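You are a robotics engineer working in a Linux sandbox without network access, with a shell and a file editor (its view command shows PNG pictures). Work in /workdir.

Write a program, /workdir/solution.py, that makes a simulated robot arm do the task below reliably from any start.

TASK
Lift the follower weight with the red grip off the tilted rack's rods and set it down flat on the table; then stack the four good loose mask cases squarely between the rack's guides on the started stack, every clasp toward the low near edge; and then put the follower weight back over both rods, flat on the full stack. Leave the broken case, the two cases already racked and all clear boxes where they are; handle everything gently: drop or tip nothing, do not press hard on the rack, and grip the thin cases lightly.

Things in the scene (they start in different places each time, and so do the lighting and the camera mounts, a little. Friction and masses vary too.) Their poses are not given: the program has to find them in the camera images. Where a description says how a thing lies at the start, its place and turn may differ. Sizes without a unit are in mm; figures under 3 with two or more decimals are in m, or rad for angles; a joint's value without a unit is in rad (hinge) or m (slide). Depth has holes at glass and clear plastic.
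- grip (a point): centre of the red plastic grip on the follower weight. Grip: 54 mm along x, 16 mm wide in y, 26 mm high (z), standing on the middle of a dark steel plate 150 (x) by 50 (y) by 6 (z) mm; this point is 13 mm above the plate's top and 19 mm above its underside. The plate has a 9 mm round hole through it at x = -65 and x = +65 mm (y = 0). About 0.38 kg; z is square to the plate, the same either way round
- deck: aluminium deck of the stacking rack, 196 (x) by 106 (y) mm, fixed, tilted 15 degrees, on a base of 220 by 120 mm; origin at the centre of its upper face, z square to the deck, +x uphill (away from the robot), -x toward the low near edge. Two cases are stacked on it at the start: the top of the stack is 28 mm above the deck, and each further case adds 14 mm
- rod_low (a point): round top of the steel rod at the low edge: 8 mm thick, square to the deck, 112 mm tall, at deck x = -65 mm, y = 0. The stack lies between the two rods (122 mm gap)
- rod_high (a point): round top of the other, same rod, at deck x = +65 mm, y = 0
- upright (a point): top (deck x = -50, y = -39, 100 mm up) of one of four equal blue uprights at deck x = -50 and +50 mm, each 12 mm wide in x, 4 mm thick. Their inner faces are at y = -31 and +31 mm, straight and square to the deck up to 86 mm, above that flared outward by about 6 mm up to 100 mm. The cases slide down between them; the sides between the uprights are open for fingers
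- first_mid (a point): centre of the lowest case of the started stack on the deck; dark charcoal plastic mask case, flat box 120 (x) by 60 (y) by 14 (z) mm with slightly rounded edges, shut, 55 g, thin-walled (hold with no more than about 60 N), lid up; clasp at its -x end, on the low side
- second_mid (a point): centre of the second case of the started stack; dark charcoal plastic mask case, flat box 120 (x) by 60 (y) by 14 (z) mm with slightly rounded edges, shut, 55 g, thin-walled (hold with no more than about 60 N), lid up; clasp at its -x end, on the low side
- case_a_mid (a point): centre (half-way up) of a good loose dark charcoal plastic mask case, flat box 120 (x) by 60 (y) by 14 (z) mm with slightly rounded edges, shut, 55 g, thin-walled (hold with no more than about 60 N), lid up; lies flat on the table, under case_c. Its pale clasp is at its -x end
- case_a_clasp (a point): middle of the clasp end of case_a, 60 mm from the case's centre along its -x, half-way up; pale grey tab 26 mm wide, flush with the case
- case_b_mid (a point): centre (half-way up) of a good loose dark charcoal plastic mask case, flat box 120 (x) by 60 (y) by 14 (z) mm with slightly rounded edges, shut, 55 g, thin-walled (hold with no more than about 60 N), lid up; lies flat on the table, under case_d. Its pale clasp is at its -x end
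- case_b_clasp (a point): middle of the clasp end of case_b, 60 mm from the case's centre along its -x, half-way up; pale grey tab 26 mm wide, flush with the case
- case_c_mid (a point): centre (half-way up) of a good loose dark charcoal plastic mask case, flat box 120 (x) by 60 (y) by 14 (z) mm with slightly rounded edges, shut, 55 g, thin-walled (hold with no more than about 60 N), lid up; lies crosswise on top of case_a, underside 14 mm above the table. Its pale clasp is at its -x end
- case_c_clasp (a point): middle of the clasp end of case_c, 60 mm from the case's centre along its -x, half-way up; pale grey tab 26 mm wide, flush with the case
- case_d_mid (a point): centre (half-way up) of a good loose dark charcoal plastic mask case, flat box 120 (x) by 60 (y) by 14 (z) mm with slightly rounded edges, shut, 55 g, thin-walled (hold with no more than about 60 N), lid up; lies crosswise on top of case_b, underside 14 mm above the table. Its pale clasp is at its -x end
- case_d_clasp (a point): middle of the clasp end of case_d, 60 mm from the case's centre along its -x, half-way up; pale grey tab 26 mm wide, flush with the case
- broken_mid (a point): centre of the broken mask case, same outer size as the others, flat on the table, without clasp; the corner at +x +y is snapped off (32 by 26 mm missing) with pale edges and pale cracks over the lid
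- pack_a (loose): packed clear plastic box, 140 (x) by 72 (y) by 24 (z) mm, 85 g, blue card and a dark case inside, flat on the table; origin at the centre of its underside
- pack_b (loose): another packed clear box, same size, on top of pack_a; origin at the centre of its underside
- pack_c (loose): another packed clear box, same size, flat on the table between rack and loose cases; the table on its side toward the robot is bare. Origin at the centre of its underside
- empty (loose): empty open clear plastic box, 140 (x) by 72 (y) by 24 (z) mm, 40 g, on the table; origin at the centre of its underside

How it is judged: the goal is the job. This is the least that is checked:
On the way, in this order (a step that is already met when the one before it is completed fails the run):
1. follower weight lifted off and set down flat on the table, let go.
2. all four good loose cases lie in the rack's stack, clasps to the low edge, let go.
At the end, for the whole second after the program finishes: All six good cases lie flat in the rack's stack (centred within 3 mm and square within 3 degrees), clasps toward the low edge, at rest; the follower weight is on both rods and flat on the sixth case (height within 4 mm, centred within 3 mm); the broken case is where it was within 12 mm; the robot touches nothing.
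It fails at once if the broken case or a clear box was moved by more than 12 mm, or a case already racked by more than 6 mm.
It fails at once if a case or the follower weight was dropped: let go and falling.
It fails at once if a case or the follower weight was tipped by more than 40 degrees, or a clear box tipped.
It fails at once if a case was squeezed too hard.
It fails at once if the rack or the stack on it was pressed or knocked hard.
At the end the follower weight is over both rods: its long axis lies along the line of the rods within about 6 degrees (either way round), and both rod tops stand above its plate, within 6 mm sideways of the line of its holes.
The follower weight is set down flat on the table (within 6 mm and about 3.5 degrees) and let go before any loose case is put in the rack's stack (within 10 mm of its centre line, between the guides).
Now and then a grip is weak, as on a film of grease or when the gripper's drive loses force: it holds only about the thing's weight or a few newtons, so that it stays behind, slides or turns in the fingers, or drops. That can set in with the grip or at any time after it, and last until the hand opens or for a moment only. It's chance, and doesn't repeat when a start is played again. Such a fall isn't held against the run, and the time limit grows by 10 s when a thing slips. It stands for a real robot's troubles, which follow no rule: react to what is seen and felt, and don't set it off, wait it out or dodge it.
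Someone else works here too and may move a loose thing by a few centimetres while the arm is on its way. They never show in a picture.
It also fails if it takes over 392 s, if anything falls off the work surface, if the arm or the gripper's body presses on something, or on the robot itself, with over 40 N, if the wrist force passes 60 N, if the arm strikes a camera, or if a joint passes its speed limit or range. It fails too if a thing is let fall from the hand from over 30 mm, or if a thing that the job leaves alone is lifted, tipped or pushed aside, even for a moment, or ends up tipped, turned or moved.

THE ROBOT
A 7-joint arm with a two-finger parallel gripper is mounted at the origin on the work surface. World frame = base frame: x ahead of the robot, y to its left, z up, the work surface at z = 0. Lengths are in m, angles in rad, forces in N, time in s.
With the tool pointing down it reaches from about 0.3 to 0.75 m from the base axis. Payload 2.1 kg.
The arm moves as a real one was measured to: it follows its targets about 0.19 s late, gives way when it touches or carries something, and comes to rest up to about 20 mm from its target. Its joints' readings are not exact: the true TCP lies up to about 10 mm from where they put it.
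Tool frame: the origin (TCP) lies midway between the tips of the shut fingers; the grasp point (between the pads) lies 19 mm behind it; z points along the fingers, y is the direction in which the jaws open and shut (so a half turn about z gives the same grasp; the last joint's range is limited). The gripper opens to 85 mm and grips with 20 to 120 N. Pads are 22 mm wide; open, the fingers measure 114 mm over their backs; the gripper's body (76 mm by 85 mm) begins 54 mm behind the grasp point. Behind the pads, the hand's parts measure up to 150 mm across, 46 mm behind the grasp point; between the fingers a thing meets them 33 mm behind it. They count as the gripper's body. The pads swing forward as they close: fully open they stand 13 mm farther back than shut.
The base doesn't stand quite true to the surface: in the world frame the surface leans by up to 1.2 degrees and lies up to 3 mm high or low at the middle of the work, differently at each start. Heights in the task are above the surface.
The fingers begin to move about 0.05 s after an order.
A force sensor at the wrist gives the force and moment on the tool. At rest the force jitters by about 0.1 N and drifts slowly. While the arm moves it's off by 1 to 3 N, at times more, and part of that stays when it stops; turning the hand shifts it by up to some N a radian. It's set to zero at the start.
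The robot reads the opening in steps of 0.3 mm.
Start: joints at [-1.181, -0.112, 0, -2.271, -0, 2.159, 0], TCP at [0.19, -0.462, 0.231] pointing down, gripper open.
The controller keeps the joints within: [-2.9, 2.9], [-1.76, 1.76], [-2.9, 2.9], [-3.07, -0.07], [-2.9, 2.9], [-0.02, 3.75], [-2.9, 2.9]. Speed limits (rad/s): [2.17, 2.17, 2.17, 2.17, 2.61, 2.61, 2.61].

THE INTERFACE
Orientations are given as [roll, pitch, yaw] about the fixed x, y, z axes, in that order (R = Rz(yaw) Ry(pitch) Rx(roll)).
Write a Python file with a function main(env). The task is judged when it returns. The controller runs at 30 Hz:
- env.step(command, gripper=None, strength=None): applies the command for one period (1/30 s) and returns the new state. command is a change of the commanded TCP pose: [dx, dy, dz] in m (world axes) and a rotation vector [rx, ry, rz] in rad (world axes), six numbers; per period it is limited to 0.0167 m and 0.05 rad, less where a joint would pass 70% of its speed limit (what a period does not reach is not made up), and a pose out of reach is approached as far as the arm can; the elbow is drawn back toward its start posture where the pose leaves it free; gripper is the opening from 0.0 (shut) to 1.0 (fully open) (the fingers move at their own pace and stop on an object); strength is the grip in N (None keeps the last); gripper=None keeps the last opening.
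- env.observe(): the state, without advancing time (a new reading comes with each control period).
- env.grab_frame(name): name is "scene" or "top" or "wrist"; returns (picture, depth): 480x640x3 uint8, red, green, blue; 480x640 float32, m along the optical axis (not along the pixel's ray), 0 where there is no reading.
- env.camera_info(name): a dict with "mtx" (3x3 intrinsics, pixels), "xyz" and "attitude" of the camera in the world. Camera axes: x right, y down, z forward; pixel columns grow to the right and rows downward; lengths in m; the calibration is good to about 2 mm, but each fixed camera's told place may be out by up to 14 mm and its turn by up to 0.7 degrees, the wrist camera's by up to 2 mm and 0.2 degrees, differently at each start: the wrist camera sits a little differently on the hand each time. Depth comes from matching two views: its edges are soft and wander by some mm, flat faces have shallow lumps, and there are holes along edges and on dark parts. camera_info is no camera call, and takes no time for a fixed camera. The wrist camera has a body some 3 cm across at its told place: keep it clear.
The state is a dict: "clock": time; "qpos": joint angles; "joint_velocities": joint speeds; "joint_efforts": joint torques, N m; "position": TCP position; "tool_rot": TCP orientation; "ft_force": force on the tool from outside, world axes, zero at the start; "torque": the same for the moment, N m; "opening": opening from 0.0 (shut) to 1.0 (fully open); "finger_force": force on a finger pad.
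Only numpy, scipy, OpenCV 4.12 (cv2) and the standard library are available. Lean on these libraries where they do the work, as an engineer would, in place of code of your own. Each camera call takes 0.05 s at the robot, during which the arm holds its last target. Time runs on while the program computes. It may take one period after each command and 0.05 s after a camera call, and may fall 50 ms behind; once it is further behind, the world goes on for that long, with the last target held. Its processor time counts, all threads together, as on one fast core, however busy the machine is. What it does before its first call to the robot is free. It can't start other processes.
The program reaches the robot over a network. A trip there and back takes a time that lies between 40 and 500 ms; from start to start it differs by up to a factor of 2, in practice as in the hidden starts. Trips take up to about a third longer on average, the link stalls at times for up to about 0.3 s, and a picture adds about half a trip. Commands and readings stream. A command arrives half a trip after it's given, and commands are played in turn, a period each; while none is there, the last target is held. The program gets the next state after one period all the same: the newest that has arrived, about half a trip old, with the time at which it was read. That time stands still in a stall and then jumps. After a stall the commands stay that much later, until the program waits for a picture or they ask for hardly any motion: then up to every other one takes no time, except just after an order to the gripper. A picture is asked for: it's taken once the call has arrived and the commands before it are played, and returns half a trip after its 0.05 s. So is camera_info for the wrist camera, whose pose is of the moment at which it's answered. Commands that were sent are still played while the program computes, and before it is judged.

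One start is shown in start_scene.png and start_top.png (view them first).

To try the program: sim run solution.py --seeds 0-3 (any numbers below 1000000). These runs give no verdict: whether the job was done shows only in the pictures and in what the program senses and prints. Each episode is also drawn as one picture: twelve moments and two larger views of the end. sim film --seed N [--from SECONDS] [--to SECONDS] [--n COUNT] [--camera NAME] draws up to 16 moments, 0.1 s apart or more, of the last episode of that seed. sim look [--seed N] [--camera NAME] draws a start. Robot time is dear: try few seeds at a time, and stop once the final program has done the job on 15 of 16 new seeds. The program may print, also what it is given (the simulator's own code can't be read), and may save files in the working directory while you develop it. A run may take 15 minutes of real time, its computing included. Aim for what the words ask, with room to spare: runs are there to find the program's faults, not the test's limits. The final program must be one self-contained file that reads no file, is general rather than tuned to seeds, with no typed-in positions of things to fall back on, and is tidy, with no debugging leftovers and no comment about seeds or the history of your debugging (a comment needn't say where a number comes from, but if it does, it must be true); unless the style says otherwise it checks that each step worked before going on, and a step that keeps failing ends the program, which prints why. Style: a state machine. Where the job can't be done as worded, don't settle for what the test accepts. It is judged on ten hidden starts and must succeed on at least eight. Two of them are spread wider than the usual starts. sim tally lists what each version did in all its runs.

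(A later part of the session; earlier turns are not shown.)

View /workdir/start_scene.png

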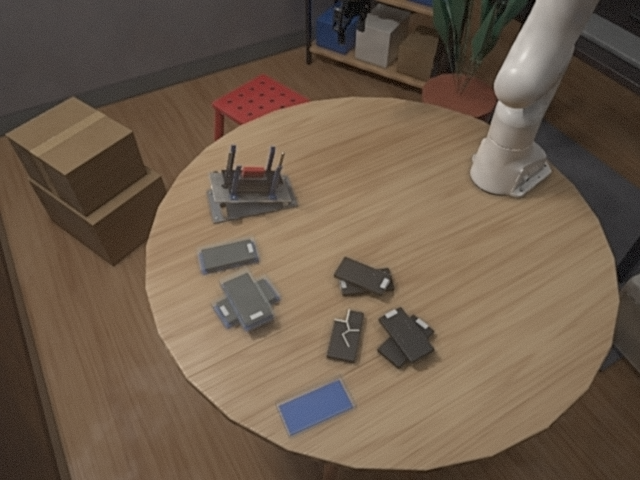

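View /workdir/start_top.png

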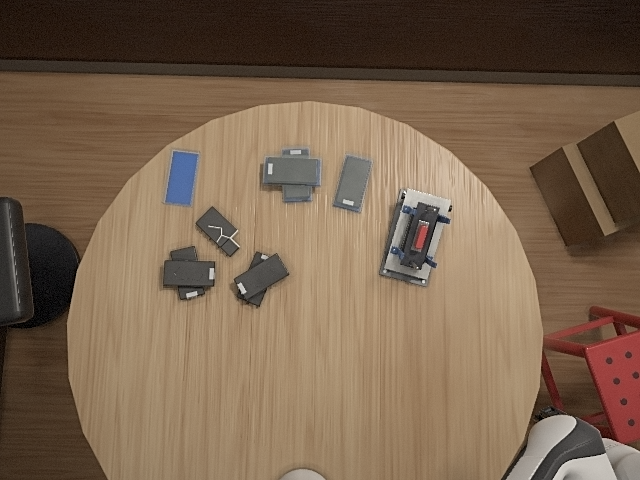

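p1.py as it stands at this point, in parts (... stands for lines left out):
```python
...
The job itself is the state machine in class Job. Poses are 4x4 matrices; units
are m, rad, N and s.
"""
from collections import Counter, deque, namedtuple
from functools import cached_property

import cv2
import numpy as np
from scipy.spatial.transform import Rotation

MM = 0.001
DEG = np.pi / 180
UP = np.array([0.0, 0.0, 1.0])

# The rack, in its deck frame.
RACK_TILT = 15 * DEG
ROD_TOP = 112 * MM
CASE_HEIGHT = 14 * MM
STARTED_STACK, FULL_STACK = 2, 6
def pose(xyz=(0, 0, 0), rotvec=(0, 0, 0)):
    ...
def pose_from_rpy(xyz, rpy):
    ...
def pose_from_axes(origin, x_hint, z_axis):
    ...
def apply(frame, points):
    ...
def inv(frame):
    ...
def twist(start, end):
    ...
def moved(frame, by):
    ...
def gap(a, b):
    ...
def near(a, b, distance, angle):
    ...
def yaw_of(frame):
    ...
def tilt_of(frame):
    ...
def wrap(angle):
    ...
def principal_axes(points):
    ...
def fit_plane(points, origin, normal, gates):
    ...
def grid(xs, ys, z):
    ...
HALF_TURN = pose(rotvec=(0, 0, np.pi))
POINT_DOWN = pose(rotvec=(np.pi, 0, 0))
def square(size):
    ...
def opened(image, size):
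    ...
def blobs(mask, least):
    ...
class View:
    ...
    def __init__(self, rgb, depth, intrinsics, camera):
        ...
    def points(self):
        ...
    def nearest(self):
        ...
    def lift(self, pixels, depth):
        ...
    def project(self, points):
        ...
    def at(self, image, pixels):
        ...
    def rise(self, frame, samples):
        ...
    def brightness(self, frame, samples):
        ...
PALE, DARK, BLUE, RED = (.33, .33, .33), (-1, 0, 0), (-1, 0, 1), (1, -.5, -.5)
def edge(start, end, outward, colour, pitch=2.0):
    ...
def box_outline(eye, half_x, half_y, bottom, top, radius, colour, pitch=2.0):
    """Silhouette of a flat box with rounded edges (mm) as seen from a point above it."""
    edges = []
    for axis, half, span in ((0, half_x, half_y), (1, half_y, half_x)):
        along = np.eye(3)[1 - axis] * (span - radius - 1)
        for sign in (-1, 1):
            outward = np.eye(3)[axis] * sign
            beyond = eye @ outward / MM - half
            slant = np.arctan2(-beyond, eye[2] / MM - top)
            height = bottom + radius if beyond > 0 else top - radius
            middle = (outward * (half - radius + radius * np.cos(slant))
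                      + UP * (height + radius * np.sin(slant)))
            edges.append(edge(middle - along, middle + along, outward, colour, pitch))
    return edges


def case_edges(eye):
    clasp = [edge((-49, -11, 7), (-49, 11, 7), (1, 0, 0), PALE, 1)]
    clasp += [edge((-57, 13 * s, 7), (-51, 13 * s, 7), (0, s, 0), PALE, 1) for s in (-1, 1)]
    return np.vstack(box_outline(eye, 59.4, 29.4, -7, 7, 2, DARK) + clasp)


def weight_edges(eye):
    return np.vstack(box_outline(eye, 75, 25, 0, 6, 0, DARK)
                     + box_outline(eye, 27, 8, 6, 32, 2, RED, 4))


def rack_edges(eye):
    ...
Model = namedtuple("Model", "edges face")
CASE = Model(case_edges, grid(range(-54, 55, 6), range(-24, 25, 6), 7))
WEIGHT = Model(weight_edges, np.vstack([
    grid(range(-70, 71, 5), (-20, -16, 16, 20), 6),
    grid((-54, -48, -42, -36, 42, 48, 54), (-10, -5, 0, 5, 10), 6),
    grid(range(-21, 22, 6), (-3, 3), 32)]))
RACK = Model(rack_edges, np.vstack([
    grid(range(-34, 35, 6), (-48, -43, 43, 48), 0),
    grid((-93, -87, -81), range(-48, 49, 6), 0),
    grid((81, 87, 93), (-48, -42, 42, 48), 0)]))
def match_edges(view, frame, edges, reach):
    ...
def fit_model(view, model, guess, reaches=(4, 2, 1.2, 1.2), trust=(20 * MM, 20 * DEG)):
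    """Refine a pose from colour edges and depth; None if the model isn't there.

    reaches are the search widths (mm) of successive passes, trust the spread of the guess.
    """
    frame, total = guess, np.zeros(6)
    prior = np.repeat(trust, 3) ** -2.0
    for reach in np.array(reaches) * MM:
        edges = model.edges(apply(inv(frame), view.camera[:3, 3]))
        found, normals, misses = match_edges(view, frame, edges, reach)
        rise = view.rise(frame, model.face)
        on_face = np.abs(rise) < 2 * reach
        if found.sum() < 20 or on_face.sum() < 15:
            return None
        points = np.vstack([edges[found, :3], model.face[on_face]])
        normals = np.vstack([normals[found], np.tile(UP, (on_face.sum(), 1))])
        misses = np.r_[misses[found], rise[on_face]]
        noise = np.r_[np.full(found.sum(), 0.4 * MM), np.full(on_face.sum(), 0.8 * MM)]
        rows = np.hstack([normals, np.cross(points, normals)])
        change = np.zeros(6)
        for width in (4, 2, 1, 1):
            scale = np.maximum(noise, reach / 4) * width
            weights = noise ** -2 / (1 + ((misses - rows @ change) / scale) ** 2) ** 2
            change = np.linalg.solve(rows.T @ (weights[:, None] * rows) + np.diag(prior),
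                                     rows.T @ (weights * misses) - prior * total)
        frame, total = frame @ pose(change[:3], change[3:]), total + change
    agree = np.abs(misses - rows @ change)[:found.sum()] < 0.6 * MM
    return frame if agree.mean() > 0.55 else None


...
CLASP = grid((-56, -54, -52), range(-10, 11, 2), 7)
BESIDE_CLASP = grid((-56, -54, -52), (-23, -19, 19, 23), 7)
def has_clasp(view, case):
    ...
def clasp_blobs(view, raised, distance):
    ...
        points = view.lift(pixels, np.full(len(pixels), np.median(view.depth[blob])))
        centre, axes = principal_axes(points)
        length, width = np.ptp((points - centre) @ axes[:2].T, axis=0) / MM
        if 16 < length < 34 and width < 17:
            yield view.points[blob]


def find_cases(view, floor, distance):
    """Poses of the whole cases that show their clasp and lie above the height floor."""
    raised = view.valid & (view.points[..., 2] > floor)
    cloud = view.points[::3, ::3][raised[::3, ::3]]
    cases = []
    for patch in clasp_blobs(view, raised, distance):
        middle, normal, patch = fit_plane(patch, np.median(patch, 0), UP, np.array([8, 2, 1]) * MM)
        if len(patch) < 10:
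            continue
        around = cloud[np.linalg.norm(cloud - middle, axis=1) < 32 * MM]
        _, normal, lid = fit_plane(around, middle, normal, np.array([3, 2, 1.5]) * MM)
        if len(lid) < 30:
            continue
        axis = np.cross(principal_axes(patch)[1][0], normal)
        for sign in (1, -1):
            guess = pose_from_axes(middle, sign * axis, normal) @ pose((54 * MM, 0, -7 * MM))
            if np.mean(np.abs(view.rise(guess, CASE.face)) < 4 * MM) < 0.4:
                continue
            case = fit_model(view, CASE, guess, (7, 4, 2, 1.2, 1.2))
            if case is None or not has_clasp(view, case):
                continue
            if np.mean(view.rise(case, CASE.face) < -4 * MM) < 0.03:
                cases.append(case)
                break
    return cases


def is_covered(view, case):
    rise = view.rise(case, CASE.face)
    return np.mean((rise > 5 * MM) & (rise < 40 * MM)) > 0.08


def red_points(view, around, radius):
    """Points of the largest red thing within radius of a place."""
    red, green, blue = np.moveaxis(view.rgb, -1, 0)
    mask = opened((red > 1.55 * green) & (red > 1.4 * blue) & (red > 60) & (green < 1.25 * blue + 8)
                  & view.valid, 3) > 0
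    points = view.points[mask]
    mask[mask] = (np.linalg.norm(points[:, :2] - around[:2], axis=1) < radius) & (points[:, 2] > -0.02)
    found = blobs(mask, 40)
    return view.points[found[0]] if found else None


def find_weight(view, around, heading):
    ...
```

```bash
cd /workdir; python3 - <<'E'
s=open('p1.py').read()
s=s.replace("box_outline(eye, 59.4, 29.4, -7, 7, 2, DARK)","box_outline(eye, 59.55, 29.55, -7, 7, 3, DARK)")
s=s.replace("edge((-49, -11, 7), (-49, 11, 7)","edge((-48.1, -11, 7), (-48.1, 11, 7)").replace("(-57, 13 * s, 7), (-51, 13 * s, 7)","(-57, 13.3 * s, 7), (-50, 13.3 * s, 7)")
s=s.replace("""            height = bottom + radius if beyond > 0 else top - radius
""","""            # A side seen at a grazing angle mirrors its surroundings and doesn't show.
            height = bottom + radius if slant < -8 * DEG else top - radius
""")
s=s.replace("""    agree = np.abs(misses - rows @ change)[:found.sum()] < 0.6 * MM
    return frame if agree.mean() > 0.55 else None
""","""    agree = np.abs(misses - rows @ change)[:found.sum()] < 0.7 * MM
    pinned = np.sum(normals[:found.sum()][agree, :2] ** 2, axis=0).min() > 6
    return frame if pinned and agree.mean() > 0.55 else None
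""")
s=s.replace("box_outline(eye, 75, 25, 0, 6, 0, DARK)","box_outline(eye, 74.8, 24.85, 0, 6, 0, DARK)").replace("box_outline(eye, 27, 8, 6, 32, 2, RED, 4)","box_outline(eye, 26.7, 7.8, 6, 32, 3, RED, 4)")
s=s.replace('''def find_cases(view, floor, distance):
    """Poses of the whole cases that show their clasp and lie above the height floor."""
    raised = view.valid & (view.points[..., 2] > floor)
''','''def find_table(view, guess, gates=(10, 4, 2, 2)):
    """The table's plane as a frame, refitted from a guess."""
    cloud = view.points[::5, ::5][view.valid[::5, ::5]]
    origin, normal, _ = fit_plane(cloud, guess[:3, 3], guess[:3, 2], np.array(gates) * MM)
    return pose_from_axes(origin, (1, 0, 0), normal)


def height_over(table, points):
    return (points - table[:3, 3]) @ table[:3, 2]


def on_table(table, xy, yaw):
    """A frame lying flat on the table."""
    origin = np.r_[xy, 0.0]
    origin[2] -= height_over(table, origin) / table[2, 2]
    return pose_from_axes(origin, (np.cos(yaw), np.sin(yaw), 0), table[:3, 2])


def find_cases(view, table, distance):
    """Poses of the whole cases that show their clasp, at about this distance from the camera."""
    raised = view.valid & (height_over(table, view.points) > 7 * MM)
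''')
s=s.replace('''def red_points(view''','''def fingers_fit(view, table, case, along, opening):
    """Whether there is room for both fingers beside a case, so far along it."""
    across = np.arange(35, opening / MM / 2 + 17, 2)
    for side in (-1, 1):
        rise = view.rise(case, grid(np.arange(-13, 14, 2) + along / MM, side * across, -4))
        blocked = (rise > 0) & (rise < 70 * MM)
        if height_over(table, case[:3, 3]) < 28 * MM:   # lower than a clear box, which reads no depth
            blocked |= np.isnan(rise)
        if blocked.mean() > 0.06:
            return False
    return True


def red_points(view''')
s=s.replace("import numpy as np\n","import numpy as np\nfrom scipy.ndimage import gaussian_filter1d\nfrom scipy.optimize import least_squares\n")
open('p1.py','w').write(s)
E
cat > p2.py <<'E'


class TableMap:
    """What the top camera tells: where the table is bare and where things roughly lie."""

    CELL = 5 * MM
    XS, YS = np.arange(0, 0.9, CELL), np.arange(-0.7, 0.7, CELL)

    def __init__(self):
        self.cells = np.stack(np.meshgrid(self.XS, self.YS, indexing="ij"), -1)
        self.bare = np.zeros(self.cells.shape[:2], bool)
        self.shift = np.zeros(2)    # from the top camera's world to the arm's

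    def update(self, view):
        """Take in a top picture; cells that the arm hides keep their state."""
        self.view = view
        self.table = find_table(view, pose(), (40, 15, 6, 5))
        self.height = np.where(view.valid, height_over(self.table, view.points), np.inf)
        bare = np.abs(self.height) < 7 * MM
        bare |= opened(~bare, 3) == 0
        arm = cv2.dilate((view.valid & (self.height > 0.18)).astype(np.uint8), square(15))
        points = np.dstack([self.cells, np.zeros(self.bare.shape)])
        points[..., 2] = -height_over(self.table, points)
        pixels, _ = view.project(points)
        self.bare = np.where(view.at(arm, pixels) > 0, self.bare, view.at(bare, pixels))
        self.room = cv2.distanceTransform(self.bare.astype(np.uint8), cv2.DIST_L2, 5) * self.CELL

    def room_at(self, xy):
        """Distance from places to the nearest thing or table edge."""
        index = (xy - self.shift - (self.XS[0], self.YS[0])) / self.CELL
        return self.view.at(self.room, index[..., ::-1])

    def free_spot(self, wish, room, avoid):
        """The place within easy reach nearest to wish that has this much room, or None."""
        places = self.cells.reshape(-1, 2) + self.shift
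        reach = np.linalg.norm(places, axis=1)
        good = (self.room.ravel() > room) & (reach > 0.34) & (reach < 0.65)
        for xy, radius in avoid:
            good &= np.linalg.norm(places - xy, axis=1) > radius
        if not good.any():
            return None
        return places[good][np.linalg.norm(places[good] - wish, axis=1).argmin()]

    def rough_rack(self):
        """The rack's pose from the red grip and the tall outline around it, or None."""
        points = self.view.points
        tall = (self.height > 15 * MM) & (self.height < 0.2)
        red = red_points(self.view, self.table[:3, 3], 1.0)
        if red is None:
            return None
        grip = np.median(red, 0)
        nearby = tall & (np.linalg.norm(points[..., :2] - grip[:2], axis=-1) < 0.14)
        axis = principal_axes(points[blobs(nearby, 1)[0]][:, :2])[1][0]
        axis *= np.sign(axis @ grip[:2])
        grip[2] = height_over(self.table, grip)
        return (pose(grip, UP * np.arctan2(axis[1], axis[0]))
                @ pose(rotvec=(0, -RACK_TILT, 0)) @ pose((0, 0, -58 * MM)))

    def case_hints(self):
        """Where to look for loose cases, as (xy, yaw or None, height): clasps, then any low lump."""
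        view = self.view
        raised = opened((self.height > 7 * MM) & (self.height < 75 * MM), 3) > 0
        raised &= np.linalg.norm(view.points[..., :2], axis=-1) > 0.2
        level = np.where(raised, self.height, 0)
        lid = grid(range(-40, 51, 10), (-15, 0, 15), 0)
        clasps, lumps = [], []
        for patch in clasp_blobs(view, raised, view.camera[2, 3]):
            middle = np.median(patch, 0)
            options = [pose(middle, UP * yaw) @ pose((54 * MM, 0, 0))
                       for yaw in np.arange(0, 360, 6) * DEG]
            levels = [view.at(level, view.project(apply(o, lid))[0]).mean() for o in options]
            best = options[int(gaussian_filter1d(levels, 1, mode="wrap").argmax())]
            clasps.append((best[:2, 3] + self.shift, yaw_of(best), max(levels)))
        for blob in blobs(raised, 600):
            middle = view.points[blob].mean(0)
            lumps.append((middle[:2] + self.shift, None, np.median(level[blob])))
        return [sorted(found, key=lambda hint: -hint[2]) for found in (clasps, lumps)]


# ---------------------------------------------------------------- the arm

RATE = 30
LINKS = ((0, 0.333, 0), (0, 0, -90), (0, 0.316, 90), (0.0825, 0, 90),
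         (-0.0825, 0.384, -90), (0, 0, 90), (0.088, 0, 90))     # modified DH: a, d, alpha
FLANGE, HAND_MASS_AT, TCP = 0.107, 0.18, 0.2804                 # along the last joint's axis
START_JOINTS = np.array([-1.181, -0.112, 0, -2.271, 0, 2.159, 0])
JOINT_STIFFNESS = np.diag([40.0, 30, 50, 25, 35, 25, 10])
FLANGE_STIFFNESS = np.diag([400.0, 400, 400, 15, 15, 15])
JOINT_FRICTION = np.array([0.77, 0.93, 0.9, 0.9, 0.84, 0.6, 0.37])
HAND_LOAD = 3.8                 # weight that the arm's controller doesn't make up for
DITHER = 1.45 * np.array([1, 1, 1, -1, -1, 1, 1])
DITHER_PERIOD = 6
FULL_OPENING = 85 * MM
WRIST_RANGE = 2.78              # how far the hand may be turned from pointing radially outward


def kinematics(joints):
    """TCP pose and its Jacobian."""
    frame, frames = np.eye(4), []
    for (a, d, alpha), angle in zip(LINKS, joints):
        c, s, ca, sa = np.cos(angle), np.sin(angle), np.cos(alpha * DEG), np.sin(alpha * DEG)
        frame = frame @ np.array([[c, -s, 0, a], [s * ca, c * ca, -sa, -d * sa],
                                  [s * sa, c * sa, ca, d * ca], [0, 0, 0, 1]])
        frames.append(frame)
    tool, frames = frame @ pose((0, 0, TCP)), np.array(frames)
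    axes = frames[:, :3, 2]
    return tool, np.vstack([np.cross(axes, tool[:3, 3] - frames[:, :3, 3]).T, axes.T])


def azimuth(xy):
    return np.arctan2(xy[..., 1], xy[..., 0])


def wrist_turn(tool):
    return wrap(yaw_of(tool) - azimuth(tool[:2, 3]))


class Arm:
    """Makes the soft, sticky arm follow a goal pose closely.

    The pose sent to the controller is the goal plus the spring deflection needed
    against gravity and joint friction, a slight dither that keeps resting joints
    from sticking during fine work, and a trim learned from the remaining error.
    """

    def __init__(self, env):
        self.env = env
        asked = env.observe()["clock"]
        camera = env.camera_info("wrist")
        self.state = env.observe()
        self.lag = int((self.state["clock"] - asked + 0.3) * RATE)   # periods from order to reading
        self.intrinsics = camera["mtx"]
        self.offsets = np.zeros(7)
        self.mount = inv(self.tool) @ pose_from_rpy(camera["xyz"], camera["attitude"])
        self.sent = kinematics(START_JOINTS)[0]
        self.goal = self.tool
        self.trim = np.zeros(6)
        self.payload = self.carried = self.dither = 0.0
        self.ticks = 0
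        self.forces = deque([self.state["ft_force"]], DITHER_PERIOD)
        self.poses = deque([self.tool], DITHER_PERIOD)
        self.held_width = None

    @property
    def tool(self):
        return kinematics(self.state["qpos"] + self.offsets)[0]

    @property
    def opening(self):
        return self.state["opening"] * FULL_OPENING

    @property
    def force(self):
        return np.mean(self.forces, 0)

    @property
    def error(self):
        """Twist from where the tool is, dither averaged out, to the goal."""
        return np.mean([twist(p, self.goal) for p in self.poses], 0)

    @property
    def dropped(self):
        return self.held_width is not None and self.opening < self.held_width - 6 * MM

    def tick(self, goal=None, fine=False, gripper=None, strength=None):
        """One control period."""
        goal = self.goal if goal is None else goal
        tool, jacobian = kinematics(self.state["qpos"] + self.offsets)

        def jacobian_at(distance):
            lever = tool[:3, 2] * (distance - TCP)
            return np.vstack([jacobian[:3] + np.cross(jacobian[3:].T, lever).T, jacobian[3:]])

        self.ticks += 1
        self.dither += np.clip(fine - self.dither, -0.2, 0.2)
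        self.carried += np.clip(self.payload - self.carried, -0.3, 0.3)
        sliding = np.tanh(np.linalg.pinv(jacobian) @ twist(self.goal, goal) * RATE / 0.025)
        shake = self.dither * DITHER * np.cos(2 * np.pi * self.ticks / DITHER_PERIOD)
        torque = (HAND_LOAD * jacobian_at(HAND_MASS_AT)[2] + self.carried * jacobian[2]
                  + JOINT_FRICTION * (0.9 * sliding + (1 - np.abs(sliding)) * shake))
        flange = jacobian_at(FLANGE)
        stiffness = JOINT_STIFFNESS + flange.T @ FLANGE_STIFFNESS @ flange
        lead = jacobian @ (np.linalg.solve(stiffness, torque) - self.offsets) + self.trim
        command = twist(self.sent, moved(goal, lead))
        command /= max(1, np.linalg.norm(command[:3]) / 0.015, np.linalg.norm(command[3:]) / 0.043)
        self.state = self.env.step(command, gripper, strength)
        self.sent, self.goal = moved(self.sent, command), goal
        self.forces.append(self.state["ft_force"])
        self.poses.append(self.tool)

    def rest(self, extra=0.0, fine=False):
        """Hold the goal until the readings have caught up with the orders."""
        for _ in range(self.lag + int(extra * RATE)):
            self.tick(fine=fine)

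    def settle(self, tolerance, timeout=4.0):
        """Close in on the goal in free space."""
        self.rest(0.2, fine=True)
        for _ in range(int(timeout * RATE)):
            error = self.error
            if np.linalg.norm(error[:3]) + 0.06 * np.linalg.norm(error[3:]) < tolerance:
                return
            self.trim = np.clip(self.trim + error * 0.6 / (self.lag + 8),
                                -np.repeat((0.02, 0.06), 3), np.repeat((0.02, 0.06), 3))
            self.tick(fine=True)

    def follow(self, goals, limit, fine=False, rest=False):
        """Run through goals; give way and return False if the force changes by over limit."""
        start = self.force
        for goal in list(goals) + [None] * (self.lag * rest):
            self.tick(goal, fine)
            if self.dropped:
                return False
            if np.linalg.norm(self.force - start) > limit:
                self.give_way()
                return False
        return True

    def give_way(self):
        """Take the goal back to where the tool is."""
        start, back = self.goal, twist(self.goal, self.tool)
        for share in np.linspace(0, 1, 6)[1:]:
            self.tick(moved(start, back * share))
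        self.rest()

    def line(self, target, speed, limit=10.0, fine=True, rest=False):
        """Move straight to a target."""
        start, way = self.goal, twist(self.goal, target)
        duration = max(np.linalg.norm(way[:3]) / speed, np.linalg.norm(way[3:]) / 0.6, 0.1)
        shares = eased(np.linspace(0, 1, int(duration * RATE) + 1), 2 + 15 * speed)
        return self.follow((moved(start, way * s) for s in shares), limit, fine, rest)

    def route(self, path, progress, target, speed=0.25, turn_speed=1.0):
        """Move along a path of points, turning to target as progress goes from 0 to 1."""
        start = self.goal
        bearing = azimuth(path) - azimuth(path[0])
        yaw = bearing + progress * (wrist_turn(target) - wrist_turn(start))
        lean = twist(moved(start, np.r_[0, 0, 0, 0, 0, yaw[-1]]), target)[3:]
        steps = np.maximum(np.linalg.norm(np.diff(path, axis=0), axis=1) / speed,
                           np.hypot(np.diff(yaw), np.diff(progress) * np.linalg.norm(lean)) / turn_speed)
        times = np.r_[0, np.cumsum(steps + 1e-6)]
        ticks = np.linspace(0, times[-1], int(times[-1] * RATE) + 2)
        table = np.column_stack([np.interp(ticks, times, c) for c in (*path.T, yaw, progress)])
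        goals = [moved(moved(start, np.r_[0, 0, 0, 0, 0, row[3]]),
                       np.r_[row[:3] - start[:3, 3], lean * row[4]]) for row in eased(table, 4)]
        return self.follow(goals, 14.0)

    def grip(self, width, strength=None, wait=True):
        """Order an opening and, if asked to, wait for the fingers to come to rest."""
        self.held_width = None
        self.tick(fine=wait, gripper=width / FULL_OPENING, strength=strength)
        recent, start = deque(maxlen=5), self.opening
        for _ in range(3 * RATE * wait):
            if abs(self.opening - width) < 1.5 * MM:
                return
            clock = self.state["clock"]
            self.tick(fine=True)
            if self.state["clock"] > clock:
                recent.append(self.opening)
            if len(recent) == 5 and np.ptp(recent) < 0.4 * MM and abs(self.opening - start) > 2 * MM:
                return

    def look(self):
        """A wrist picture with the arm at rest."""
        while self.dither > 0.01:
            self.tick()
        for _ in range(4):
            self.tick()
        rgb, depth = self.env.grab_frame("wrist")
        self.state = self.env.observe()
        return View(rgb, depth, self.intrinsics, self.tool @ self.mount)

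    def calibrate(self, sightings):
        """Find the joint readings' offsets from (joints, pose in the tool frame) of one fixed thing."""
        def misfit(offsets):
            seen = [kinematics(joints + offsets)[0] @ local for joints, local in sightings]
            spread = [twist(seen[0], other) / np.repeat((0.2 * MM, 0.2 * DEG), 3) for other in seen[1:]]
            return np.r_[np.ravel(spread), offsets / 0.015]

        before = self.tool
        self.offsets = least_squares(misfit, self.offsets, x_scale=0.01, max_nfev=5).x
        self.goal = self.tool @ inv(before) @ self.goal


def eased(samples, sigma):
    """Samples, one per period, with their start, end and corners smoothed."""
    pad = [(int(2 * sigma) + 1,) * 2] + [(0, 0)] * (samples.ndim - 1)
    return gaussian_filter1d(np.pad(samples, pad, "edge"), sigma, axis=0, mode="nearest", truncate=2)


# ---------------------------------------------------------------- the job

# grasp: the tool in the thing's frame; underside: height of its underside in that frame;
# opening: of the fingers on the way in and out; hover: how far above the grasp they are clear of it.
Kind = namedtuple("Kind", "name model load strength width opening grasp underside hover")
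MASK_CASE = Kind("case", CASE, 0.54, 30, 60 * MM, 76 * MM,
                 pose((0, 0, -8.7 * MM)) @ POINT_DOWN, -7 * MM, 24 * MM)
FOLLOWER = Kind("weight", WEIGHT, 3.7, 70, 16 * MM, 45 * MM,
                pose((0, 0, 11 * MM)) @ POINT_DOWN, 0, 35 * MM)

GATE_HEIGHT = 160 * MM      # of the TCP over the deck, where the hand and its load clear the rods
LOOK_HEIGHT = 110 * MM      # of the TCP over a thing that is being looked for
CARRY_HEIGHT = 85 * MM      # of the TCP over the table, clear of everything but the rack
PATIENCE = 5                # failures of one step before the job is given up
TIME_LIMIT = 385


class GiveUp(Exception):
    pass


class Job:
    """The state machine. Each state is a method that returns the next one, or None when done."""

    def __init__(self, env):
        self.env, self.arm, self.map = env, Arm(env), TableMap()
        self.failures = Counter()
        self.rack = self.table = None
        self.stacked = STARTED_STACK
        self.weight_at = None       # last known place of the weight
        self.hint = None            # (xy, yaw, height) where a case is to be looked for
        self.barren = []            # places where no case could be taken
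        self.kind = None            # what is being handled,
        self.thing = None           # where it lies,
        self.grasp = None           # the planned tool pose in its frame,
        self.opening = None         # the opening to approach it with,
        self.in_hand = None         # and its pose in the tool frame once gripped
        self.nudge = np.zeros(3)    # correction felt at a blocked entry into the rack

    def run(self):
        state = self.survey
        while state:
            if self.arm.state["clock"] > TIME_LIMIT:
                raise GiveUp("out of time")
            print(f"{self.arm.state['clock']:6.1f} s  {state.__name__}")
            state = state()

    def retry(self, why, state):
        """Count a failure and go on with state, unless this one keeps coming up."""
        print(f"          {why}")
        self.failures[why] += 1
        if self.failures[why] >= PATIENCE:
            raise GiveUp(f"{why}, {PATIENCE} times")
        return state

    # ---- places and moves

    def over_deck(self, height):
        return self.rack @ pose((0, 0, height))

    @property
    def gate(self):
        return self.over_deck(GATE_HEIGHT) @ POINT_DOWN

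    def in_rack(self, xyz):
        x, y, z = apply(inv(self.rack), xyz)
        return abs(x) < 0.07 and abs(y) < 0.05 and z < GATE_HEIGHT - 10 * MM

    def holding_at(self, frame, height=0.0):
        """The tool pose that puts the held thing's underside this high over a frame."""
        return frame @ pose((0, 0, height - self.kind.underside)) @ inv(self.in_hand)

    def leave_rack(self):
        """Draw the hand out along the rods, if it is between them."""
        arm = self.arm
        if not self.in_rack(arm.goal[:3, 3]):
            return True
        rise = GATE_HEIGHT - apply(inv(self.rack), arm.goal[:3, 3])[2]
        return arm.line(moved(arm.goal, self.rack[:3, 2] * rise), 0.12, fine=False)

    def travel(self, target):
        """Move to target above everything; a load goes low and over bare table where it can."""
        if not self.leave_rack():
            return False
        start, end = self.arm.goal[:3, 3], target[:3, 3]
        share = np.linspace(0, 1, 60)[:, None]
        straight = start + share * (end - start)
        middle = straight[30] * (1, 1, 0)
        loaded = self.arm.held_width is not None
        bows = np.arange(0, 0.4, 0.05) * np.linalg.norm(end - start) if loaded else [0]
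        paths = [straight - 4 * share * (1 - share) * bow * middle / np.linalg.norm(middle) for bow in bows]

        def cost(path):
            steps = np.linalg.norm(np.diff(path, axis=0), axis=1)
            cramped = np.linalg.norm(path[1:, :2], axis=1) < 0.32
            return steps @ (1 + 2 * (self.map.room_at(path[1:, :2]) < 0.06) + 20 * cramped)

        path = min(paths, key=cost)
        reach = np.linalg.norm(path[:, :2], axis=1, keepdims=True)
        path[1:-1, :2] *= np.maximum(1, 0.3 / reach[1:-1])
        from_rack = np.linalg.norm(path[:, :2] - self.over_deck(ROD_TOP)[:2, 3], axis=1)
        floor = np.interp(from_rack, (0.19, 0.25), (self.gate[2, 3], self.table[2, 3] + CARRY_HEIGHT))
        path[:, 2] = np.maximum(path[:, 2], floor)
        return self.arm.route(np.vstack([start, path, end]), np.r_[0, share[:, 0], 1], target)

    def look_from(self, target):
        """Go to target with an empty hand and take a wrist picture."""
        while not self.travel(target):
            self.retry("the hand met something on its way", None)
            self.arm.line(moved(self.arm.goal, -30 * MM * self.arm.goal[:3, 2]), 0.05)
        self.arm.rest()
        return self.arm.look()

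    def look_pose(self, xy, yaw, height):
        turn = np.clip(wrap(yaw - azimuth(xy)), -WRIST_RANGE, WRIST_RANGE)
        return on_table(self.table, xy, azimuth(xy) + turn) @ pose((0, 0, height)) @ POINT_DOWN

    def scan_table(self):
        camera = self.env.camera_info("top")
        self.map.update(View(*self.env.grab_frame("top"), camera["mtx"],
                             pose_from_rpy(camera["xyz"], camera["attitude"])))

    def measure_in_hand(self):
        """Look where the held thing sits in the hand. Returns the view, and whether it was found."""
        view = self.arm.look()
        tool = self.arm.tool
        expected = tool @ self.in_hand
        found = None
        if not self.arm.dropped:
            found = fit_model(view, self.kind.model, expected, (5, 3, 2, 1.2, 1.2))
            if found is None:
                found = next((f for f in self.find_kind(view, expected)
                              if gap(f, expected)[0] < 60 * MM), None)
        if found is not None:
            self.in_hand = inv(tool) @ found
        return view, found is not None

    def find_kind(self, view, expected):
        if self.kind is FOLLOWER:
            weight = find_weight(view, expected[:3, 3], expected[:3, 0])
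            return [] if weight is None else [weight]
        return find_cases(view, self.table, view.project(expected[:3, 3])[1])

    def fit_for_rack(self):
        """Whether the thing sits in the hand so that hand and thing go between the guides."""
        off = self.in_hand @ self.kind.grasp
        return abs(off[0, 3]) < 5 * MM and abs(off[2, 3]) < 5 * MM and gap(off, pose())[1] < 5 * DEG

    def let_go(self):
        self.arm.payload = 0.0
        self.arm.grip(self.kind.opening)

    def inspection(self):
        """The state that looks at how things stand after the hand has emptied."""
        return self.look_at_weight if self.kind is FOLLOWER else self.check_stack

    # ---- states: finding the rack

    def survey(self):
        self.scan_table()
        self.rack, self.table = self.map.rough_rack(), pose()
        if self.rack is None:
            return self.retry("the top camera doesn't see the red grip", self.survey)
        return self.locate_rack

    def locate_rack(self):
        """Measure the rack from two heights, which also calibrates the joint readings."""
        arm, sightings = self.arm, []
        for height in (GATE_HEIGHT + 80 * MM, GATE_HEIGHT - 20 * MM):
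            target = self.over_deck(height) @ POINT_DOWN
            if sightings:
                arm.line(target, 0.12)
                arm.rest(fine=True)
                view = arm.look()
            else:
                view = self.look_from(target)
            weight = find_weight(view, self.rack[:3, 3], self.rack[:3, 0])
            rack = None if weight is None else fit_model(
                view, RACK, weight @ pose((0, 0, -STARTED_STACK * CASE_HEIGHT)))
            if rack is None:
                return self.retry("the wrist camera can't make out the rack", self.locate_rack)
            self.rack = rack
            sightings.append((arm.state["qpos"], inv(arm.tool) @ rack @ pose((0, 0, ROD_TOP))))
        table = find_table(view, self.table, (25, 10, 4, 2))
        before = arm.tool
        arm.calibrate(sightings)
        self.rack, self.table, self.thing = (arm.tool @ inv(before) @ f for f in (rack, table, weight))
        self.map.shift = (self.rack - self.map.rough_rack())[:2, 3]
        return self.plan_weight_grasp

    # ---- states: choosing what to take

    def look_at_weight(self):
        self.kind = FOLLOWER
        self.arm.grip(FULL_OPENING, wait=False)
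        xyz = self.weight_at[:3, 3]
        misses = self.failures["the weight isn't to be seen"]
        if self.in_rack(xyz * (1, 1, 0) + UP * self.rack[2, 3]) and not misses:
            view = self.look_from(self.gate @ pose((0, 0, -10 * MM)))
            heading = self.rack[:3, 0]
        else:
            heading = self.weight_at[:3, 0] * np.copysign(1, self.weight_at[:2, 0] @ xyz[:2])
            view = self.look_from(self.look_pose(xyz[:2], azimuth(heading), 0.13 + 0.06 * misses))
        weight = find_weight(view, xyz, heading)
        if weight is None:
            red = red_points(view, xyz, 0.4)
            if red is not None:
                self.weight_at = moved(self.weight_at, red.mean(0) - xyz)
            return self.retry("the weight isn't to be seen", self.look_at_weight)
        del self.failures["the weight isn't to be seen"]
        self.thing = self.weight_at = weight
        if self.stacked == FULL_STACK:
            if near(weight, self.over_deck(FULL_STACK * CASE_HEIGHT), 2.5 * MM, 2.5 * DEG):
                return None
        elif (abs(height_over(find_table(view, self.table), weight[:3, 3])) < 2.5 * MM
              and tilt_of(inv(self.table) @ weight) < 2.5 * DEG):
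            return self.check_stack
        return self.plan_weight_grasp

    def plan_weight_grasp(self):
        self.kind, self.grasp, self.opening = FOLLOWER, FOLLOWER.grasp, FOLLOWER.opening
        self.weight_at = self.thing
        return self.approach

    def check_stack(self):
        """Count the stack from the gate, and see that its top case lies right."""
        self.kind = MASK_CASE
        view = self.look_from(self.gate)
        rack = fit_model(view, RACK, self.rack, (3, 2, 1.2, 1.2), (3 * MM, 0.5 * DEG))
        if rack is not None:
            self.rack = rack
        seen = apply(inv(self.rack), view.points[::2, ::2][view.valid[::2, ::2]])
        top = seen[(np.abs(seen[:, 0]) < 40 * MM) & (np.abs(seen[:, 1]) < 22 * MM), 2]
        count = round(np.median(top) / CASE_HEIGHT)
        seat = self.over_deck((count - 0.5) * CASE_HEIGHT)
        flat = np.percentile(np.abs(top - count * CASE_HEIGHT), 90) < 2.5 * MM
        if flat and count <= FULL_STACK and has_clasp(view, seat):
            if count > self.stacked:
                self.failures.clear()
                self.barren, self.nudge = [], np.zeros(3)
            self.stacked = count
            print(f"          {count} cases in the rack")
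            return self.look_at_weight if count == FULL_STACK else self.choose_case
        astray = [c for c in self.find_kind(view, seat) if self.in_rack(c[:3, 3])
                  and apply(inv(self.rack), c[:3, 3])[2] > self.stacked * CASE_HEIGHT]
        if not astray:
            return self.retry("the top of the stack can't be made out", self.check_stack)
        self.thing, self.opening = max(astray, key=lambda c: c[2, 3]), MASK_CASE.opening
        turned = self.thing[:3, 0] @ self.rack[:3, 0] < 0
        self.grasp = (HALF_TURN if turned else pose()) @ MASK_CASE.grasp
        return self.retry("a case lies askew in the rack", self.approach)

    def choose_case(self):
        self.scan_table()
        keep_off = ([(self.rack[:2, 3], 0.1), (self.weight_at[:2, 3], 0.03)]
                    + [(xy, 0.04) for xy in self.barren])
        clasps, lumps = self.map.case_hints()
        for hint in clasps + lumps:
            if all(np.linalg.norm(hint[0] - xy) > radius for xy, radius in keep_off):
                self.hint = hint
                return self.look_at_case
        self.barren = []
        return self.retry("no loose case is to be found", self.check_stack)

    def look_at_case(self):
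        """Find an uncovered good case at the hint, and a way to grip it."""
        xy, yaw, height = self.hint
        yaw = azimuth(xy) if yaw is None else yaw
        if abs(wrap(yaw - azimuth(xy))) > WRIST_RANGE + 0.1:
            yaw += np.pi
        self.arm.grip(FULL_OPENING, wait=False)
        view = self.look_from(self.look_pose(xy, yaw, height + LOOK_HEIGHT))
        self.table = find_table(view, self.table)
        cases = [c for c in find_cases(view, self.table, view.camera[2, 3] - height)
                 if not is_covered(view, c) and not self.in_rack(c[:3, 3])]
        for case in sorted(cases, key=lambda c: np.linalg.norm(c[:2, 3] - xy)):
            self.hint = (case[:2, 3], yaw_of(case), height_over(self.table, case[:3, 3]) + 7 * MM)
            if np.linalg.norm(case[:2, 3] - xy) > 45 * MM:
                return self.retry("the case lies elsewhere than thought", self.look_at_case)
            turn = HALF_TURN if abs(wrist_turn(case)) > WRIST_RANGE else pose()
            for along in np.array([0, -20, 20, -38, 38]) * MM:
                for opening in (MASK_CASE.opening, 68 * MM):
                    if fingers_fit(view, self.table, case, along, opening):
                        self.thing, self.opening = case, opening
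                        self.grasp = pose((along, 0, 0)) @ turn @ MASK_CASE.grasp
                        return self.approach
        self.barren.append(xy)
        return self.retry("no case can be taken here", self.check_stack)

    # ---- states: handling

    def look_again(self):
        if self.kind is FOLLOWER or self.in_rack(self.thing[:3, 3]):
            return self.inspection()
        return self.look_at_case

    def refit_thing(self):
        """Look whether the thing still lies where it was seen."""
        found = fit_model(self.arm.look(), self.kind.model, self.thing, (5, 3, 2, 1.2, 1.2))
        if found is None or not near(found, self.thing, 6 * MM, 5 * DEG):
            return False
        self.thing = found
        return True

    def approach(self):
        """Bring the open fingers down around the thing."""
        arm = self.arm
        arm.grip(self.opening, wait=False)
        hover = self.thing @ self.grasp @ pose((0, 0, -self.kind.hover))
        if not near(arm.goal, hover, 1.0, 20 * DEG):
            above = moved(hover, UP * (arm.goal[2, 3] - hover[2, 3]))
            arm.route(np.linspace(arm.goal[:3, 3], above[:3, 3], 20), np.linspace(0, 1, 20), above)
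        elif gap(arm.goal, hover)[0] > 0:
            height = (inv(hover) @ arm.goal)[2, 3]
            if np.linalg.norm((inv(hover) @ arm.goal)[:2, 3]) > 12 * MM:
                arm.line(hover @ pose((0, 0, min(0, height) * 0.6)), 0.12, fine=False)
        if not arm.line(hover, 0.1):
            return self.retry("the hand met something above the thing", self.look_again())
        arm.rest(fine=True)
        if not self.refit_thing():
            return self.retry("the thing isn't where it was seen", self.look_again())
        grasp = self.thing @ self.grasp
        arm.line(grasp @ pose((0, 0, -self.kind.hover)), 0.03)
        down = arm.line(grasp, 0.03, limit=5.0, rest=True) and abs(arm.error[:3] @ grasp[:3, 2]) < 4 * MM
        if not (down and self.refit_thing()):
            arm.line(hover, 0.06)
            return self.retry("the fingers didn't get around the thing", self.look_again())
        arm.line(self.thing @ self.grasp, 0.02, limit=5.0)
        arm.settle(1.2 * MM, timeout=1.5)
        return self.close_fingers

    def close_fingers(self):
        arm = self.arm
        arm.grip(0, self.kind.strength)
        if abs(arm.opening - self.kind.width) > 3 * MM:
            self.let_go()
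            arm.line(arm.goal @ pose((0, 0, -self.kind.hover)), 0.06)
            return self.retry("the fingers didn't close on the thing", self.look_again())
        arm.held_width = self.kind.width
        self.in_hand = inv(self.grasp)
        return self.lift

    def lift(self):
        """Lift the thing clear, out of the rack if it is in there, and see how it sits in the hand."""
        arm = self.arm
        start = arm.goal
        if self.in_rack(self.thing[:3, 3]):
            arm.give_way()
            rise = self.rack[:3, 2] * (ROD_TOP + 20 * MM - self.kind.underside
                                       - apply(inv(self.rack), self.thing[:3, 3])[2])
        else:
            rise = UP * 22 * MM
        arm.payload = self.kind.load
        lifted = arm.line(moved(arm.goal, rise), 0.04, limit=self.kind.load + 8, rest=True)
        if arm.dropped:
            return self.lost
        if not lifted or not self.measure_in_hand()[1]:
            if arm.dropped:
                return self.lost
            arm.line(start, 0.025, limit=self.kind.load + 4, rest=True)
            self.let_go()
            arm.line(arm.goal @ pose((0, 0, -self.kind.hover)), 0.06)
            return self.retry("the thing didn't come up cleanly", self.look_again())
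        for_rack = self.kind is MASK_CASE or self.stacked == FULL_STACK
        return self.carry_to_rack if for_rack and self.fit_for_rack() else self.carry_to_table

    def lost(self):
        """The thing has left the fingers: open them and go and look for it."""
        if self.kind is FOLLOWER:
            self.weight_at = self.arm.tool @ self.in_hand
        self.let_go()
        return self.retry("the thing slipped out of the fingers", self.inspection())

    def carry_to_table(self):
        """Take the thing to a bare spot: the weight to wait there, anything else to be gripped anew."""
        arm = self.arm
        here = arm.goal[:2, 3]
        if self.kind is FOLLOWER:
            side = azimuth(self.rack[:2, 3]) - 0.35
            spot = self.map.free_spot(0.4 * np.array([np.cos(side), np.sin(side)]), 0.12,
                                      [(self.rack[:2, 3], 0.24)] + [(xy, 0.1) for xy in self.barren])
        else:
            spot = self.map.free_spot(here, 0.11, [(self.rack[:2, 3], 0.24), (self.weight_at[:2, 3], 0.19)]
                                      + [(xy, 0.1) for xy in self.barren])
        if spot is None:
            raise GiveUp("there is no bare spot on the table")
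        # A case gripped the wrong way round is laid crosswise, where the wrist reaches both ways.
        reversed_grip = self.in_hand[0, 0] < 0
        turn = np.copysign(np.pi / 2, wrist_turn(arm.goal @ self.in_hand)) if reversed_grip else 0
        self.thing = on_table(self.table, spot, azimuth(spot) + turn)
        if not self.travel(self.holding_at(self.thing, 35 * MM)):
            return self.lost if arm.dropped else self.retry("the load met something", self.carry_to_table)
        arm.rest(fine=True)
        return self.set_down

    def set_down(self):
        arm = self.arm
        view, seen = self.measure_in_hand()
        if arm.dropped:
            return self.lost
        self.table = find_table(view, self.table)
        spot = on_table(self.table, self.thing[:2, 3], yaw_of(self.thing))
        arm.line(self.holding_at(spot, 8 * MM), 0.04, limit=4.0)
        arm.line(self.holding_at(spot, -3 * MM), 0.012, limit=self.kind.load + 4)
        arm.payload = 0.0
        arm.rest(0.4, fine=True)
        if arm.dropped:
            return self.lost
        seen = self.measure_in_hand()[1]
        thing = arm.tool @ self.in_hand
        if seen and not near(thing, spot @ pose((0, 0, -self.kind.underside)), 1.0, 4 * DEG) or \
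                seen and height_over(spot, thing[:3, 3]) + self.kind.underside > 2 * MM:
            arm.payload = self.kind.load
            arm.line(moved(arm.goal, UP * 25 * MM), 0.04, rest=True)
            self.barren.append(spot[:2, 3])
            return self.retry("the thing didn't come to lie flat on the table", self.carry_to_table)
        self.let_go()
        arm.line(moved(arm.tool, UP * 40 * MM), 0.1, fine=False)
        if self.kind is FOLLOWER:
            self.weight_at = thing
            return self.look_at_weight
        self.hint = (thing[:2, 3], yaw_of(thing), CASE_HEIGHT)
        return self.look_at_case

    def carry_to_rack(self):
        arm = self.arm
        if not self.travel(self.holding_at(self.rack, GATE_HEIGHT - 10 * MM)):
            return self.lost if arm.dropped else self.retry("the load met something", self.carry_to_table)
        return self.line_up

    def line_up(self):
        """Check the grip once more and bring the thing exactly over the rods."""
        arm = self.arm
        arm.line(self.holding_at(self.rack, ROD_TOP + 18 * MM), 0.06, limit=5.0)
        arm.rest(fine=True)
        seen = self.measure_in_hand()[1]
        if arm.dropped:
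            return self.lost
        if not (seen and self.fit_for_rack()):
            return self.retry("the thing has shifted in the fingers", self.carry_to_table)
        arm.line(self.holding_at(self.rack @ pose(self.nudge), ROD_TOP + 4 * MM), 0.03, limit=5.0)
        arm.settle(0.5 * MM)
        return self.lost if arm.dropped else self.insert

    def insert(self):
        """Slide the thing down between or over the rods until it lies on the stack."""
        arm = self.arm
        axis, seat = self.rack @ pose(self.nudge), self.stacked * CASE_HEIGHT
        free = arm.force
        entered = (arm.line(self.holding_at(axis, ROD_TOP - 11 * MM), 0.012, limit=4.5, rest=True)
                   and arm.error[:3] @ axis[:3, 2] > -5 * MM)
        felt = (arm.force - free) @ axis[:3, :3]
        if entered and arm.line(self.holding_at(self.rack, seat + 7 * MM), 0.035, limit=6.0):
            arm.line(self.holding_at(self.rack, seat - 3 * MM), 0.012, limit=self.kind.load + 4)
            arm.payload = 0.0
            arm.rest(0.3, fine=True)
        if not arm.dropped:
            self.measure_in_hand()
        if arm.dropped:
            return self.lost
        thing = inv(self.over_deck(seat - self.kind.underside)) @ arm.tool @ self.in_hand
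        if thing[2, 3] + 60 * MM * tilt_of(thing) < 3 * MM:
            self.let_go()
            if self.kind is FOLLOWER:
                self.weight_at = self.over_deck(seat)
            return self.inspection()
        if not entered:
            self.nudge[:2] = np.clip(self.nudge[:2] + felt[:2] * 0.6 * MM, -2 * MM, 2 * MM)
        arm.payload = self.kind.load
        rise = ROD_TOP + 18 * MM - seat - thing[2, 3]
        arm.line(moved(arm.tool, self.rack[:3, 2] * rise), 0.04, limit=self.kind.load + 10, rest=True)
        return self.lost if arm.dropped else self.retry("the thing didn't go down onto the stack", self.line_up)


def main(env):
    try:
        Job(env).run()
        print("Done: six cases are stacked and the follower weight lies on them.")
    except GiveUp as reason:
        print(f"Stopped: {reason}.")
E
cat p1.py p2.py > solution.py
cat > t4.py <<'E'
exec(open('solution.py').read());exec(open('dbg.py').read())
O=[]
for f in sorted(glob.glob('d/p*.pkl')):
    o=pickle.load(open(f,'rb'));(im,d),ci=o['top'];t0=time.time()
    v=View(im,d,ci['mtx'],pose_from_rpy(ci['xyz'],ci['attitude']));m=TableMap();m.update(v);R=m.rough_rack();c,l=m.case_hints();print(show(R),time.time()-t0,[round(h[2]*1e3) for h in c],[round(h[2]*1e3) for h in l])
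    I=cv2.resize(im[...,::-1],None,fx=1.5,fy=1.5);px=lambda xy:tuple((v.project(np.r_[xy,.02])[0]*1.5).astype(int).tolist())
    for xy,yaw,h in c: cv2.arrowedLine(I,px(xy),px(xy+.05*np.array([np.cos(yaw),np.sin(yaw)])),(0,255,0),2)
    for xy,yaw,h in l: cv2.circle(I,px(xy),4,(0,0,255),-1)
    side = azimuth(R[:2, 3]) - 0.35
    sp=m.free_spot(0.4 * np.array([np.cos(side), np.sin(side)]), 0.12,[(R[:2, 3], 0.24)]);print(sp);cv2.circle(I,px(sp),45,(255,0,0),2)
    for xy in m.cells[::3,::3][~m.bare[::3,::3]]: cv2.circle(I,px(xy),1,(255,0,255),-1)
    O.append(I[120:,150:830])
cv2.imwrite('d/a.png',np.vstack([np.hstack(O[:3]),np.hstack(O[3:])]))
E
python3 t4.py
```

View /workdir/d/a.png

```text
p [ 550.13 -282.79   42.84] rpy [  0.   -15.   -31.21] 0.35331010818481445 [49, 28, 28, 25, 24, 14] [47, 26, 26, 15]
[ 0.27 -0.29]
p [ 547.5  -304.17   44.08] rpy [  0.   -15.   -31.27] 0.28495335578918457 [49, 48, 47, 29, 28, 27] [47, 27, 26, 13]
[ 0.26 -0.3 ]
p [ 529.81 -320.84   40.9 ] rpy [  0.   -15.   -12.93] 0.22341704368591309 [52, 50, 28, 27, 23] [51, 27, 24, 13]
[ 0.25 -0.31]
p [ 581.36 -204.55   41.2 ] rpy [  0.   -15.     1.23] 0.20636868476867676 [28, 28, 24] [48, 27, 25, 13]
[ 0.31 -0.25]
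p [ 627.24 -217.15   43.12] rpy [ -0.   -15.   -21.51] 0.2011101245880127 [29, 28] [47, 27, 27, 12]
[ 0.31 -0.25]
p [ 599.98 -241.79   44.16] rpy [  0.   -15.   -27.22] 0.26699256896972656 [49, 39, 28, 27, 25, 23, 12] [49, 26, 25, 13]
[ 0.29 -0.27]
```

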